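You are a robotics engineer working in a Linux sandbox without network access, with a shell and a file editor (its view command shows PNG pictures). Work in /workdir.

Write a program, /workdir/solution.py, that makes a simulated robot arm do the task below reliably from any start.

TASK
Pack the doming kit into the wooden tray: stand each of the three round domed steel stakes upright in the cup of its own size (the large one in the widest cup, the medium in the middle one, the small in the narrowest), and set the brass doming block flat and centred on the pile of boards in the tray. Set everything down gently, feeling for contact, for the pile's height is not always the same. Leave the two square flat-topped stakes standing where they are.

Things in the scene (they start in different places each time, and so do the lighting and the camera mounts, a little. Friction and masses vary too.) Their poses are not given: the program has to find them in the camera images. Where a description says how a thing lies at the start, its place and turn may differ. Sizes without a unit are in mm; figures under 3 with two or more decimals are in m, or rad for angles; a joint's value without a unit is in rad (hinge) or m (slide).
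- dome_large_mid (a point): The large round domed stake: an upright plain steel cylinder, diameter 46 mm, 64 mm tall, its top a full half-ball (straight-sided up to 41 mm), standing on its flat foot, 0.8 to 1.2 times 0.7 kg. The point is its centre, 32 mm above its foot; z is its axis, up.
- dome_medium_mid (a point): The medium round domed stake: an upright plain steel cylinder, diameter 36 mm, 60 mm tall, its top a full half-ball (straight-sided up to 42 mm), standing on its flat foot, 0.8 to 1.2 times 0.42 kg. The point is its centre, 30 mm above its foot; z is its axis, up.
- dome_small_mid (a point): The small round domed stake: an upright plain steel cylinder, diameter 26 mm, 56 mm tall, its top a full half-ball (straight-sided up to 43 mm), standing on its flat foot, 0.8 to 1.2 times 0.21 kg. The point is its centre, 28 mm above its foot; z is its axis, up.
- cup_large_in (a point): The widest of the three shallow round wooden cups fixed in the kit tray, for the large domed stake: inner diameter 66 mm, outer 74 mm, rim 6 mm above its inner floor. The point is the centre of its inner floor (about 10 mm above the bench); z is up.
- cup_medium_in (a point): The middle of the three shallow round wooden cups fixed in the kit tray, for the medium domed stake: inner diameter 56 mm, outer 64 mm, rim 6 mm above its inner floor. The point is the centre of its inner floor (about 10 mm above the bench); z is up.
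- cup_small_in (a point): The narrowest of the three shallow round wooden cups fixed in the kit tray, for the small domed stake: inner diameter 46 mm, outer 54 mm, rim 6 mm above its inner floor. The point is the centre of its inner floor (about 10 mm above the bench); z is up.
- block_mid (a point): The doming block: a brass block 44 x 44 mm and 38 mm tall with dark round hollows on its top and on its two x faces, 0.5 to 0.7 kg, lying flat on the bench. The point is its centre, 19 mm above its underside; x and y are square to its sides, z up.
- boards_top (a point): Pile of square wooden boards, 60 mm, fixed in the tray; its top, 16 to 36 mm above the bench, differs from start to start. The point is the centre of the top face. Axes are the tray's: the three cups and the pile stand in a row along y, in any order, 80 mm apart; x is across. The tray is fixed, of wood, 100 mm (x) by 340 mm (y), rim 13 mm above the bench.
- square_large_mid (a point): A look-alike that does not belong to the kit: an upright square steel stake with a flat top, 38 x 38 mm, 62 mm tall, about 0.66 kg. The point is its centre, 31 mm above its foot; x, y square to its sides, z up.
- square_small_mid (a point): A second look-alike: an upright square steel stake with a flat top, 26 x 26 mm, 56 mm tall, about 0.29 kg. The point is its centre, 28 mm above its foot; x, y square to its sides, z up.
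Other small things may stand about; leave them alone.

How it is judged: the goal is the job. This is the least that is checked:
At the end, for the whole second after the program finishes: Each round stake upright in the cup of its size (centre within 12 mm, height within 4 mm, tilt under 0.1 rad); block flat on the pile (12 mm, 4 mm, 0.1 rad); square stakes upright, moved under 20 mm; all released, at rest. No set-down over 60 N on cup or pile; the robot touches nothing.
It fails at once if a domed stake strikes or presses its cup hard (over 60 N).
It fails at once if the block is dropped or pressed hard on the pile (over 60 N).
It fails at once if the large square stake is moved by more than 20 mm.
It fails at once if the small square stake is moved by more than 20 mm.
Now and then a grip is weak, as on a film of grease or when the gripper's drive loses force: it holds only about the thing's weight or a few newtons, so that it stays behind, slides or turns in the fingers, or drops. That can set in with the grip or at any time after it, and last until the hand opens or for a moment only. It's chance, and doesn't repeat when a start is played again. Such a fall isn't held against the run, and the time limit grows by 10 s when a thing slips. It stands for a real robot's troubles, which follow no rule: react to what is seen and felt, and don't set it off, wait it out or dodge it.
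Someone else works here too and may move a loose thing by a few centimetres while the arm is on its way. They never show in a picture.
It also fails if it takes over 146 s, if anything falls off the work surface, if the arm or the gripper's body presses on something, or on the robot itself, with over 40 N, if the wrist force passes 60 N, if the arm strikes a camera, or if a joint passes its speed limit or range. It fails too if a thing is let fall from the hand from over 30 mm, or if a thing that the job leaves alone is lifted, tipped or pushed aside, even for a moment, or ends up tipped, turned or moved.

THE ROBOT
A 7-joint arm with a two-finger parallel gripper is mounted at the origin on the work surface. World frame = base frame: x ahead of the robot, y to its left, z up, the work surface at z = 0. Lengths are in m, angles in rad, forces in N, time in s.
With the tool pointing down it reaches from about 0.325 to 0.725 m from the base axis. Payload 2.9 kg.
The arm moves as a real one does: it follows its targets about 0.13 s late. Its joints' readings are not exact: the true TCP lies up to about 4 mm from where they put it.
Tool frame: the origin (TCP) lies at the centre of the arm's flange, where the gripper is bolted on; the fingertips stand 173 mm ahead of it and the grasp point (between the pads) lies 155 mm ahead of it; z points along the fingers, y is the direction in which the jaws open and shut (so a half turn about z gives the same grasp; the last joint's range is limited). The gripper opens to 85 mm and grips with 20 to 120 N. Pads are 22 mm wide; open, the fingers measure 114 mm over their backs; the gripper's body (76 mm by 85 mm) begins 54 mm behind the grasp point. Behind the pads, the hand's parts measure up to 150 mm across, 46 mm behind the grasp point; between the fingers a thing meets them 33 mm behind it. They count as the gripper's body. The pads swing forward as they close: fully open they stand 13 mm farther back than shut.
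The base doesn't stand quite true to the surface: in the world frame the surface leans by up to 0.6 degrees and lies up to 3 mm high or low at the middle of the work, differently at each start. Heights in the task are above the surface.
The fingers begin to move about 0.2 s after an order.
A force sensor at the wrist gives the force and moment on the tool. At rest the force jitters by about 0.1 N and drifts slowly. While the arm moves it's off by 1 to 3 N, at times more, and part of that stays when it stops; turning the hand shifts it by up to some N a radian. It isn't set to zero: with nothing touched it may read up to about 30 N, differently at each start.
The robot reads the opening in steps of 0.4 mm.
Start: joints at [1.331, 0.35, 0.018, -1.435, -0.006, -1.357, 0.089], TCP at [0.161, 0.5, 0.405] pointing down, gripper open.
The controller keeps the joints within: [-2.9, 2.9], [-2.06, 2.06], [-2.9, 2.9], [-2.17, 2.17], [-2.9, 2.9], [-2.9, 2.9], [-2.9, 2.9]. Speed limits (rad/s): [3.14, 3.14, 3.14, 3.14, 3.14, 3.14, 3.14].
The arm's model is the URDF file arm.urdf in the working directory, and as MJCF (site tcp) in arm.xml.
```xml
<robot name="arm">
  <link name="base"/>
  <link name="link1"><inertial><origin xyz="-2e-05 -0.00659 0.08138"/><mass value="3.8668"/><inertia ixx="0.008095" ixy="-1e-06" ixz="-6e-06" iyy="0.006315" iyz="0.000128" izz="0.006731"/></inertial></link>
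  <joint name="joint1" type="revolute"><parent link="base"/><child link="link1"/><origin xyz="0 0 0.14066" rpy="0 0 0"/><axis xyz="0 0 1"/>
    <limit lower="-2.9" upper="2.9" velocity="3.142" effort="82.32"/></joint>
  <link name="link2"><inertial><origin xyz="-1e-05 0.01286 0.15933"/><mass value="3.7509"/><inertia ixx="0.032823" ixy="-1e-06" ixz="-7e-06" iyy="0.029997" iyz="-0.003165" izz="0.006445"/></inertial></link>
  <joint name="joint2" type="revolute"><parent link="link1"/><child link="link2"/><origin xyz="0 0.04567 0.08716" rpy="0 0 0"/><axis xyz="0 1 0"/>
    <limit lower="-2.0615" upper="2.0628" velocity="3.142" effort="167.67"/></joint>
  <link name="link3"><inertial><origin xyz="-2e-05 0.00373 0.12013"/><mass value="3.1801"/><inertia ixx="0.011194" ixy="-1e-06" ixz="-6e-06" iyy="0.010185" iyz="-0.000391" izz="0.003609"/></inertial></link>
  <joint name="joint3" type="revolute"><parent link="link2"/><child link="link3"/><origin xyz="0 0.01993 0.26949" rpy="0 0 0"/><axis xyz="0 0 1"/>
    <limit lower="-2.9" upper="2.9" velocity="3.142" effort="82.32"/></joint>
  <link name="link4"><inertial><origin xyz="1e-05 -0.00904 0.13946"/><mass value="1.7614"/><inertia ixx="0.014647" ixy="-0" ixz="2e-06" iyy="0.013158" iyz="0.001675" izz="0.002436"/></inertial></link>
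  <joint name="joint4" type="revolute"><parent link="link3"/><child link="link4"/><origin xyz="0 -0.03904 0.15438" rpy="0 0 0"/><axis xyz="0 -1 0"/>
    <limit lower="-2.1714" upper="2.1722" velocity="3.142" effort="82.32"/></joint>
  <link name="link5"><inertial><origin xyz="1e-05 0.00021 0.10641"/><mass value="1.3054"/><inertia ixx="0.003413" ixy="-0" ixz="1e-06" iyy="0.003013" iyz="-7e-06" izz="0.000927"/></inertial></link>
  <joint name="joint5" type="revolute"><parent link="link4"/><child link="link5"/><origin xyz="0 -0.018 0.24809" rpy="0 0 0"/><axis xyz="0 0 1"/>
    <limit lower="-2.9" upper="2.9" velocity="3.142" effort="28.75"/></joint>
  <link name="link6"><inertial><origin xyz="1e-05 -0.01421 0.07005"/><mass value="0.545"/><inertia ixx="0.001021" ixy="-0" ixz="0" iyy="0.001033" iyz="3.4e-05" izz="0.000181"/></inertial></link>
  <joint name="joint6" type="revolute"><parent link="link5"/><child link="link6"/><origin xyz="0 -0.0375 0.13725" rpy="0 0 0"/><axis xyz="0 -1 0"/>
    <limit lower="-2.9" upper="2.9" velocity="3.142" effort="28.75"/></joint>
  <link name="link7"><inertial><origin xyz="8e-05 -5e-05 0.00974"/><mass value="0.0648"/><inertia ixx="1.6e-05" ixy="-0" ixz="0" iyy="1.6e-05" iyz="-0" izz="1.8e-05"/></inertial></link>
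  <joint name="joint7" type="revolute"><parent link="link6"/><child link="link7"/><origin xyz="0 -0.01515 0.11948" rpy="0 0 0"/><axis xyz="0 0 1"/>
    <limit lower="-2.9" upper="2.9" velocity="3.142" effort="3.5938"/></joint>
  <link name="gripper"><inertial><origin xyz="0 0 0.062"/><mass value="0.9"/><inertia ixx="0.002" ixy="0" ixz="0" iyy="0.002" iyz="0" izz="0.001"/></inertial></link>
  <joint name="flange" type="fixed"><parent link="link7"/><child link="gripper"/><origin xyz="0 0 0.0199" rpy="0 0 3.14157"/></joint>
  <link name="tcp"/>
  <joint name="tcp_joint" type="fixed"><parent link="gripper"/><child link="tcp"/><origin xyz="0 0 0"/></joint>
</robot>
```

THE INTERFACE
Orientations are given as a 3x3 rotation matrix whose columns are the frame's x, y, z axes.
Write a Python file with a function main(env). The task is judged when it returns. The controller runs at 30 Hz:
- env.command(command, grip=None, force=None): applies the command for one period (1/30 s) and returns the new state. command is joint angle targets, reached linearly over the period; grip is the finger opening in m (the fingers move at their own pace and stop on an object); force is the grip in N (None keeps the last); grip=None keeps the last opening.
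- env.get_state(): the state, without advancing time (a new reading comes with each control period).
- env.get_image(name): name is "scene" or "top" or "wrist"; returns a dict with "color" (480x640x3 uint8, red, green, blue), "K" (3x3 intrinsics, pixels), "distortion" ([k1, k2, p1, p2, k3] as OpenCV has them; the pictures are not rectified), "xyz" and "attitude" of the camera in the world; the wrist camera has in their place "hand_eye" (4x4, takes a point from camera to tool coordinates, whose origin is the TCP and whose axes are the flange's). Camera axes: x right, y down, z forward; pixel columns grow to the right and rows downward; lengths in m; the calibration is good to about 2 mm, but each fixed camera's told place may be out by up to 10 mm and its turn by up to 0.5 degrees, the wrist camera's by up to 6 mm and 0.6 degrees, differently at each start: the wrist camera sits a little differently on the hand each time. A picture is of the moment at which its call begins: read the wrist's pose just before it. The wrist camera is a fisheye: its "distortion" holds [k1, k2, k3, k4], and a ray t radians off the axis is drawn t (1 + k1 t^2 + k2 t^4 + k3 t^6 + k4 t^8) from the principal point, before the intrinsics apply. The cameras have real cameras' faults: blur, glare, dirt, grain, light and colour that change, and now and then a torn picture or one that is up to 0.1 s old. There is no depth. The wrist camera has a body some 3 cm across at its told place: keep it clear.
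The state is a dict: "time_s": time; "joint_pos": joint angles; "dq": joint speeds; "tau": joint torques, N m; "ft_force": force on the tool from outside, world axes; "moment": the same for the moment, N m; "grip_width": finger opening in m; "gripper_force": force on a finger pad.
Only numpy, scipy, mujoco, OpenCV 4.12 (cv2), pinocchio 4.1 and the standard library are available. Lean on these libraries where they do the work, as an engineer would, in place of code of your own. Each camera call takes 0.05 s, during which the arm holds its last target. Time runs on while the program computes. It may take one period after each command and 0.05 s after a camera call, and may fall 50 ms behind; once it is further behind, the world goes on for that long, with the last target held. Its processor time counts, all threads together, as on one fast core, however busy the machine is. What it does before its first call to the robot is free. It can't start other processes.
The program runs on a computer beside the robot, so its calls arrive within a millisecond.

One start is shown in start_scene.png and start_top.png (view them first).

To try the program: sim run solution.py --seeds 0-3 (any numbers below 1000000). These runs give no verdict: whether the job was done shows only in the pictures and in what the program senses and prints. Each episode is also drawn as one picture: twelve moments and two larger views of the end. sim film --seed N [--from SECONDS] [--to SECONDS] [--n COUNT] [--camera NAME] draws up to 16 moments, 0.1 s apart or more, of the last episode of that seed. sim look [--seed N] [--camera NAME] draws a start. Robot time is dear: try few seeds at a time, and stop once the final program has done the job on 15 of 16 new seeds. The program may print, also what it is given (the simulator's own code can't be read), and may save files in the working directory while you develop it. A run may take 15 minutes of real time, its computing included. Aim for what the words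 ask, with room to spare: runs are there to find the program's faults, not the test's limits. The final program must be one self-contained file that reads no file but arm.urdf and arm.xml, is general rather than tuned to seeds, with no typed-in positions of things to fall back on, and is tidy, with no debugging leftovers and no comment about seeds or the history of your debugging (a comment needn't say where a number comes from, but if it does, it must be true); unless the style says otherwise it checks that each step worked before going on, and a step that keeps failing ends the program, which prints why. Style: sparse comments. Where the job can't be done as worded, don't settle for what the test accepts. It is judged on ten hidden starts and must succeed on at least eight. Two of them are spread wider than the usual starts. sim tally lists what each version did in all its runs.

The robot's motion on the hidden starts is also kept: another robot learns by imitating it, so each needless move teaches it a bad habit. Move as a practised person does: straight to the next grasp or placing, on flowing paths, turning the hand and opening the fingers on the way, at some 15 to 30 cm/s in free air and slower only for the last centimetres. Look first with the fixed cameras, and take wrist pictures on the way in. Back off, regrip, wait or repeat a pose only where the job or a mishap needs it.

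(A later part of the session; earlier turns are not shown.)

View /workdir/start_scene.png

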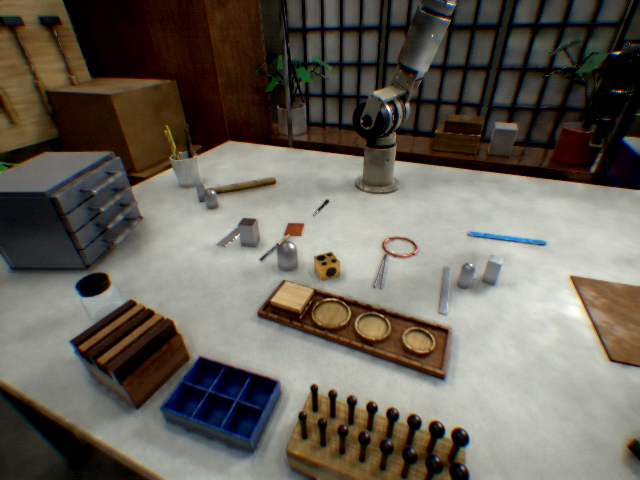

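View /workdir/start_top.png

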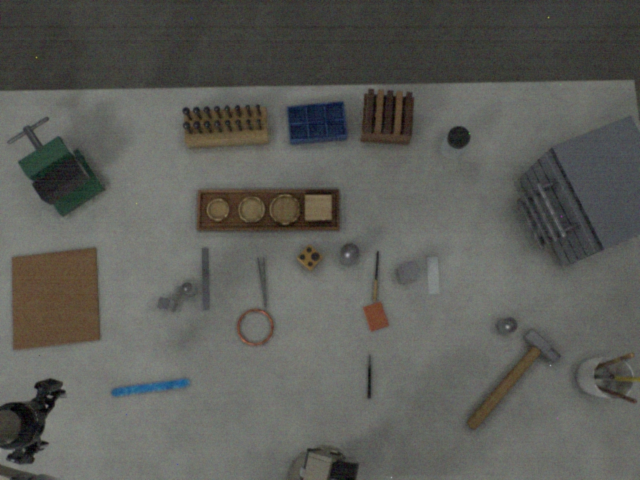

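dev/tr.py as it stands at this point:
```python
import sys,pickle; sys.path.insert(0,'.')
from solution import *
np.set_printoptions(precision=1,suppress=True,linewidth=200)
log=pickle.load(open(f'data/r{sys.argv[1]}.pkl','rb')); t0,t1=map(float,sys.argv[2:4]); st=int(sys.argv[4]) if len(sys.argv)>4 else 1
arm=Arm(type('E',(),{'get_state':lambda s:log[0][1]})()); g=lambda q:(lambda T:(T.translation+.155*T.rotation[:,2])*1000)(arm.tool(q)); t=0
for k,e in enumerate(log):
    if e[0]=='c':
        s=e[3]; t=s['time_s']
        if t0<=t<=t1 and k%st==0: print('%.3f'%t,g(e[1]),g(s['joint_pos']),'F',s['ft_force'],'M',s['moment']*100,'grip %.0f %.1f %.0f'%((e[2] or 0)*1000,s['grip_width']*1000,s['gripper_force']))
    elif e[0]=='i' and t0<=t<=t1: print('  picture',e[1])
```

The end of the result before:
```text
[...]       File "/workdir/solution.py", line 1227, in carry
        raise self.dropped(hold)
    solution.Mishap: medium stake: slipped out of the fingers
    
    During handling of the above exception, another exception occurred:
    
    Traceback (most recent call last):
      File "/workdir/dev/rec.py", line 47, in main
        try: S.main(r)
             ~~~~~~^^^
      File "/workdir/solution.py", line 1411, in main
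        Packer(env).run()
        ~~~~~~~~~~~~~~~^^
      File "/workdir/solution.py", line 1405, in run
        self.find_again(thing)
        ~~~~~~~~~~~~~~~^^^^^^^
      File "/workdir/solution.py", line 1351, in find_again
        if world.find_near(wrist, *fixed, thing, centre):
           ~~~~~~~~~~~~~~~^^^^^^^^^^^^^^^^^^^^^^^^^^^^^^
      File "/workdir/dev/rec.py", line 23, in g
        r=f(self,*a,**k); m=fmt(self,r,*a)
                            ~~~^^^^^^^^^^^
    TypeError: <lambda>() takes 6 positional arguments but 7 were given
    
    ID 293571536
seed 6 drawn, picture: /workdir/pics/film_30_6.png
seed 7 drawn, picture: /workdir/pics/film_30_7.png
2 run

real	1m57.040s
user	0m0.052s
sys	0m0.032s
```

```bash
cd /workdir; wc -l solution.py; python dev/tr.py 6 4.1 5.0 2| cut -c1-140; echo; python dev/tr.py 6 13.2 14.3 | cut -c1-140; echo; python dev/tr.py 6 22 23 | cut -c1-140; echo;  python dev/tr.py 7 4.9 5.7 | cut -c1-140
```

```text
1414 solution.py
4.133 [339.9 371.5  44.2] [339.9 371.4  48.6] F [-9.6 24.   0.7] M [62.7 22.7 20.8] grip 0 23.4 82
4.200 [339.9 371.5  43. ] [340.3 371.9  47.7] F [-9.3 24.   0.5] M [62.3 22.7 20.8] grip 0 23.4 82
4.267 [339.9 371.5  41.8] [340.6 372.4  46.4] F [-9.5 24.   0.9] M [62.8 22.6 20. ] grip 0 23.4 82
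4.333 [339.9 371.5  40.6] [340.9 372.7  45. ] F [-9.5 24.   0.8] M [61.6 22.9 20.2] grip 0 23.4 82
4.400 [339.9 371.5  39.4] [341.3 373.1  43.9] F [-9.3 24.4  2.9] M [63.3 21.1 20.6] grip 0 29.3 0
4.467 [339.9 371.5  38.2] [341.8 373.5  42.6] F [-9.4 23.7  2.8] M [62.  21.9 20.3] grip 0 29.3 0
4.533 [339.9 371.5  37. ] [341.7 373.3  41.1] F [-9.6 23.6  2.9] M [60.7 20.7 20. ] grip 0 29.3 0
4.600 [339.9 371.5  35.8] [341.1 372.9  39.3] F [-9.8 23.6  3. ] M [61.4 22.  19.8] grip 0 29.3 0
4.667 [339.9 371.5  34.6] [341.2 372.6  37.9] F [-8.9 23.4  4.1] M [57.2  9.6 19.3] grip 0 25.7 0
4.733 [339.9 371.5  38.1] [341.6 373.   38. ] F [-11.   23.5  22.6] M [46.8 66.7 20.4] grip 0 23.4 81
4.800 [339.9 371.5  38.1] [341.6 372.9  38. ] F [-10.5  23.6  19.4] M [61.8 53.2 20.4] grip 48 23.4 81
4.867 [339.9 371.5  38.1] [341.6 372.9  38. ] F [-10.7  23.7  19. ] M [63.4 51.7 20.9] grip 48 23.4 81
4.933 [339.9 371.5  38.1] [341.6 372.9  38. ] F [-10.8  23.5  19.9] M [60.4 57.7 20.4] grip 48 23.4 81
5.000 [339.9 371.5  38.1] [341.3 372.8  36.9] F [-10.   24.    1.2] M [62.3 25.7 19.8] grip 48 31.7 0

13.233 [632.1  20.6  80.6] [616.6  23.7  90.6] F [-5.9 24.3 -1.4] M [ 65.5 -10.6  21.3] grip 0 34.1 80
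13.267 [633.9  20.1  76.6] [620.3  21.   88. ] F [-10.1  23.9  -1.3] M [65.2 23.5 20.1] grip 0 34.1 80
13.300 [634.7  19.9  71.8] [623.7  18.2  85.4] F [-9.8 23.2  0.2] M [61.8 24.7 19.9] grip 0 34.1 80
13.333 [634.8  19.8  67.2] [627.3  15.5  81.9] F [-7.9 21.2 -0.4] M [45.1  7.9 20.1] grip 0 34.1 80
13.367 [634.8  19.8  63.3] [629.2  14.1  78. ] F [-8.9 21.6 -0.2] M [44.1 12.7 19.5] grip 0 34.1 80
13.400 [634.8  19.8  60.2] [630.3  14.5  73.7] F [-9.5 21.6 -0.6] M [39.7 21.2 19.7] grip 0 34.1 80
13.433 [634.9  19.8  57.7] [631.4  15.8  69.4] F [-10.   23.6   1.8] M [59.4 20.4 19.9] grip 0 37.6 0
13.467 [634.9  19.8  56.3] [632.4  16.7  66. ] F [-9.9 24.   2.4] M [64.1 22.  19.2] grip 0 40.0 0
13.500 [634.9  19.8  55.7] [633.2  17.4  63.2] F [-5.1 24.5 11.2] M [150.5 108.1  19.2] grip 0 40.0 6
13.533 [634.9  19.8  55.6] [632.5  18.5  60.8] F [-12.2  23.5   2.1] M [55.  40.4 19.9] grip 0 40.0 0
13.567 [634.9  19.8  55.6] [634.   19.7  58.9] F [-9.5 23.9  2.1] M [61.6 17.9 19.2] grip 0 40.0 0
13.600 [634.9  19.8  56.1] [634.7  20.8  57.8] F [-8.9 24.4  2.3] M [62.5 16.4 19.6] grip 0 40.0 0
13.633 [634.9  19.8  56.6] [634.8  21.7  57.1] F [-8.9 23.5  2.8] M [50.9 13.3 19.8] grip 0 40.0 0
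13.667 [634.9  19.8  57. ] [634.9  22.3  56.9] F [-9.3 24.4  2.7] M [61.2 16.1 20. ] grip 0 40.0 0
13.700 [634.9  19.8  57.4] [634.9  22.1  56.9] F [-9.8 24.1  2.6] M [64.  22.7 20.7] grip 0 40.0 0
13.733 [634.9  19.8  57.7] [635.5  21.6  57.3] F [-7.4 23.4  2.8] M [58.1 -1.4 21.4] grip 0 36.4 0
13.767 [634.9  19.8  58. ] [635.5  21.4  57.9] F [-9.4 24.5  2.1] M [71.4 27.8 20.9] grip 0 32.9 83
13.800 [634.9  19.8  58.2] [635.5  21.2  57.9] F [-9.4 24.3  4.2] M [68.8 31.1 21.4] grip 0 32.9 81
13.833 [634.9  19.8  58.4] [635.5  21.2  57.9] F [-9.4 24.2  1.8] M [68.4 17.6 20.7] grip 0 32.9 81
13.867 [634.9  19.8  57.8] [635.5  21.2  57.9] F [-9.3 24.3  1. ] M [69.8 18.6 20.5] grip 0 32.9 80
13.900 [634.9  19.8  57.2] [635.5  21.1  57.9] F [-9.7 24.5  1.6] M [73.  25.4 19.4] grip 0 32.9 80
13.933 [634.9  19.8  56.6] [635.5  21.   57.9] F [-9.7 24.6  2.7] M [76.7 26.9 20.5] grip 0 32.9 81
13.967 [634.9  19.8  56. ] [635.5  20.8  57.9] F [-9.7 24.9  4.5] M [84.7 27.5 19.7] grip 0 32.9 81
14.000 [634.9  19.8  55.4] [635.5  20.8  57.9] F [-9.8 25.5  6.1] M [90.7 28.8 19.6] grip 0 32.9 81
14.033 [634.9  19.8  54.8] [635.5  20.8  57.8] F [-9.8 25.7  8.4] M [95.1 29.3 18.3] grip 0 32.9 81
14.067 [634.9  19.8  54.2] [635.5  20.8  57.8] F [-9.8 26.1 10.7] M [102.8  29.9  17.9] grip 0 32.9 81
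14.100 [634.9  19.8  57.8] [635.5  20.8  57.8] F [-10.   26.3  12.6] M [106.3  29.4  18.3] grip 0 32.9 82
14.133 [634.9  19.8  57.8] [635.5  20.8  57.8] F [-10.1  26.1  11.1] M [100.6  31.   17.8] grip 58 32.9 82
14.167 [634.9  19.8  57.8] [635.6  20.8  57.8] F [-10.3  26.   10.1] M [100.9  38.6  18.3] grip 58 32.9 82
14.200 [634.9  19.8  57.8] [635.6  20.8  57.8] F [-10.4  26.1   9.2] M [98.9 41.7 18.9] grip 58 32.9 81
14.233 [634.9  19.8  57.8] [635.6  20.8  57.8] F [-10.   25.8   8. ] M [96.6 30.2 19. ] grip 58 32.9 81
14.267 [634.9  19.8  57.8] [635.5  20.8  57.8] F [-9.6 25.8  7.3] M [95.8 22.6 20.2] grip 58 32.9 81
14.300 [634.9  19.8  57.8] [635.6  20.8  57.9] F [-9.5 25.8  7.1] M [96.4 21.3 20.2] grip 58 32.9 81

22.017 [ 432.4 -187.4   36.5] [ 433.3 -187.9   37.3] F [-8.6 24.7 18.6] M [70.8 45.7 43.6] grip 0 43.6 85
22.050 [ 432.6 -187.3   39.5] [ 433.2 -187.8   37.3] F [-9.7 22.9  9.2] M [38.6 20.9 43.9] grip 0 43.6 84
22.083 [ 432.6 -187.3   39.5] [ 433.3 -187.8   37.3] F [-8.5 24.6 18.3] M [75.8 42.2 43.2] grip 0 43.6 85
22.117 [ 432.6 -187.3   41.9] [ 433.3 -187.8   37.3] F [-9.8 23.3 11. ] M [47.9 32.4 44.1] grip 0 43.6 84
  picture wrist
22.200 [ 432.6 -187.1   46.6] [ 433.2 -187.8   37.3] F [-7.9 23.2  5.8] M [45.7 -4.  44.7] grip 0 43.6 84
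22.233 [ 432.6 -186.9   50.1] [ 432.6 -187.6   37.4] F [-7.4 23.   0. ] M [ 42.6 -12.7  44.1] grip 0 43.6 83
22.267 [ 432.6 -186.8   54.4] [ 430.7 -186.9   38.1] F [-10.   24.2  -4. ] M [70.9 19.4 43.5] grip 0 43.6 81
22.300 [ 432.6 -186.8   59.5] [ 428.5 -186.2   40. ] F [-10.7  24.6  -3.1] M [68.7 20.  42.1] grip 0 44.0 66
22.333 [ 432.6 -186.7   65.3] [ 427.  -185.8   43.1] F [-13.1  25.   -2.6] M [73.1 43.3 41.8] grip 0 44.0 56
22.367 [ 432.6 -186.6   70.7] [ 426.9 -186.    47.3] F [-11.4  24.2  -2.3] M [71.1 37.5 41.5] grip 0 44.0 48
22.400 [ 434.1 -186.2   79.3] [ 427.3 -186.6   52.5] F [-10.7  24.5  -1.6] M [69.1 35.3 41.9] grip 0 44.0 38
  picture wrist
22.483 [ 439.7 -184.8   91.3] [ 428.7 -188.4   67.3] F [-13.3  25.3  12.8] M [76.5 92.6 42.3] grip 0 40.4 13
22.517 [ 428.7 -188.4   67.3] [ 429.5 -189.4   72.9] F [-14.7  25.7  16.2] M [ 82.2 141.   43.9] grip 0 34.8 13
22.550 [ 428.7 -188.4   67.3] [ 431.2 -190.7   76.7] F [-10.8  23.8  11.2] M [62.9 63.7 43.3] grip 0 29.7 3
22.583 [ 428.7 -188.4   68. ] [ 431.7 -191.8   77.6] F [-13.8  29.   40.8] M [151.1 113.6  41.5] grip 68 24.6 37
22.617 [ 428.7 -188.4   69.6] [ 432.1 -195.    79.6] F [-20.4  20.2  46.5] M [ 72.8 213.6  42.1] grip 68 19.0 24
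22.650 [ 428.7 -188.4   71.9] [ 433.  -196.5   80.6] F [-15.5  27.8  52.4] M [ 76.4 145.7  46.6] grip 68 13.5 27
22.683 [ 428.7 -188.4   75. ] [ 435.6 -199.9   81.5] F [-12.   20.6  32.5] M [-19.3  66.6  45.3] grip 68 8.3 15
22.717 [ 428.7 -188.4   78.9] [ 436.1 -203.5   81.1] F [-9.7 15.4 17.5] M [-68.8  25.8  43.1] grip 68 2.8 6
22.750 [ 428.7 -188.4   83.6] [ 432.  -202.9   79.1] F [-6.8 12.6 18.9] M [-120.2   -6.4   41.5] grip 68 0.4 9
22.783 [ 428.7 -188.4   89. ] [ 428.4 -198.7   78.7] F [-16.6  24.7  10.6] M [ 66.  113.5  39.3] grip 68 3.6 3
22.817 [ 428.7 -188.4   95.3] [ 427.8 -195.6   79.6] F [-11.   24.7   1.1] M [68.8 31.6 40.6] grip 68 8.7 0
22.850 [ 428.7 -188.4  102.3] [ 428.6 -192.9   81.6] F [-5.4 22.9  0.1] M [ 55.9 -11.5  42.1] grip 68 13.5 0
22.883 [ 428.7 -188.4  110. ] [ 427.2 -190.    85.1] F [-9.7 25.4  1.3] M [67.2 20.8 41.4] grip 68 18.6 0
22.917 [ 428.7 -188.4  117.1] [ 426.3 -187.6   90. ] F [-10.2  24.9   1.3] M [66.3 22.9 41.6] grip 68 23.8 0
22.950 [ 428.7 -188.4  123.4] [ 426.6 -187.1   96.1] F [-9.3 25.8  1.4] M [74.7 16.5 41.9] grip 68 28.5 0
22.983 [ 428.7 -188.4  129.1] [ 426.5 -188.   102.9] F [-9.9 24.9  3.1] M [65.1 21.3 42. ] grip 68 33.7 0

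4.925 [609.8 203.7 115.9] [595.  237.8 107. ] F [  4.5 -16.9  -2. ] M [-31.7  -9.8   3. ] grip 0 33.7 80
4.958 [613.4 195.5 117. ] [598.6 229.7 109.1] F [  4.7 -16.3  -1.7] M [-33.3 -10.5   2.6] grip 0 33.7 80
4.992 [617.  187.3 117.9] [602.2 221.6 110.8] F [  5.  -16.2  -1.7] M [-34.8 -10.5   2.5] grip 0 33.7 80
5.025 [620.6 179.1 118.5] [605.9 213.4 112.4] F [  5.1 -16.2  -2.6] M [-33.6 -11.5   2.1] grip 0 33.7 80
5.058 [624.3 170.9 119. ] [609.5 205.1 114. ] F [  4.3 -16.4  -3.7] M [-34.6  -8.9   2.1] grip 0 33.7 80
5.092 [627.9 162.6 119.3] [613.2 196.9 115.9] F [  4.5 -16.2  -3. ] M [-35.9  -7.1   2.4] grip 0 33.7 80
5.125 [631.6 154.4 119.4] [617.1 188.7 118. ] F [  4.9 -16.5   0.9] M [-37.2  -7.3   2.2] grip 0 37.2 0
5.158 [634.5 147.8 119.4] [621.5 180.5 120.8] F [  4.7 -17.3   1.3] M [-36.1  -8.2   1.8] grip 0 39.6 0
5.192 [636.6 142.9 119.5] [626.  172.4 123.2] F [  5.3 -17.7   3. ] M [-38.  -11.9   2.5] grip 0 39.6 0
5.225 [638.1 139.6 119.5] [629.9 164.4 124.5] F [  5.5 -16.8   2.9] M [-36.4 -12.7   1.9] grip 0 39.6 0
5.258 [638.8 138.  119.5] [633.1 156.3 124.9] F [  5.7 -16.8   2.7] M [-36.3 -10.4   2.6] grip 0 39.6 0
5.292 [638.8 138.  119.5] [635.9 148.2 125.1] F [  4.6 -17.5   1.5] M [-36.8 -10.6   1.6] grip 0 39.6 0
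5.325 [636.7 138.  118.4] [638.4 140.  125.1] F [  5.4 -17.6   1.7] M [-39.6 -17.5   0.9] grip 0 39.6 0
  picture wrist
5.408 [632.3 138.1 116.7] [639.2 130.  124.6] F [  5.4 -20.3   1.9] M [-60.7 -11.4   1.5] grip 0 38.4 0
5.442 [629.  138.1 115.7] [638.7 132.7 124.1] F [  5.7 -20.    2.9] M [-61.2 -14.3   2. ] grip 0 33.7 0
5.475 [624.8 138.2 114.7] [638.  137.  122.3] F [  3.8 -10.9   3.2] M [7.4 0.7 1.6] grip 0 28.9 0
5.508 [622.7 138.2 114.2] [635.4 139.4 118.8] F [  6.1 -13.4   2. ] M [-12.7 -18.8   1.5] grip 0 23.8 0
5.542 [622.7 138.2 114.2] [631.1 141.3 115.5] F [  4.6 -17.    0.4] M [-39.1  -8.3   2.1] grip 0 19.0 0
5.575 [622.7 138.2 115. ] [627.1 143.3 113.7] F [  4.9 -17.    0.5] M [-38.6  -9.5   2.4] grip 58 13.9 0
5.608 [622.7 138.2 116.6] [624.4 145.1 112.9] F [  3.7 -15.1   0.5] M [-23.3  -0.1   1.9] grip 58 8.7 0
5.642 [622.7 138.2 118.9] [623.4 144.8 112.9] F [  4.9 -15.7   1. ] M [-27.5  -8.7   2.7] grip 58 4.0 0
5.675 [622.7 138.2 122. ] [622.9 143.3 113.5] F [  4.9 -17.4   1. ] M [-37.2  -8.5   1.9] grip 58 0.4 0
```

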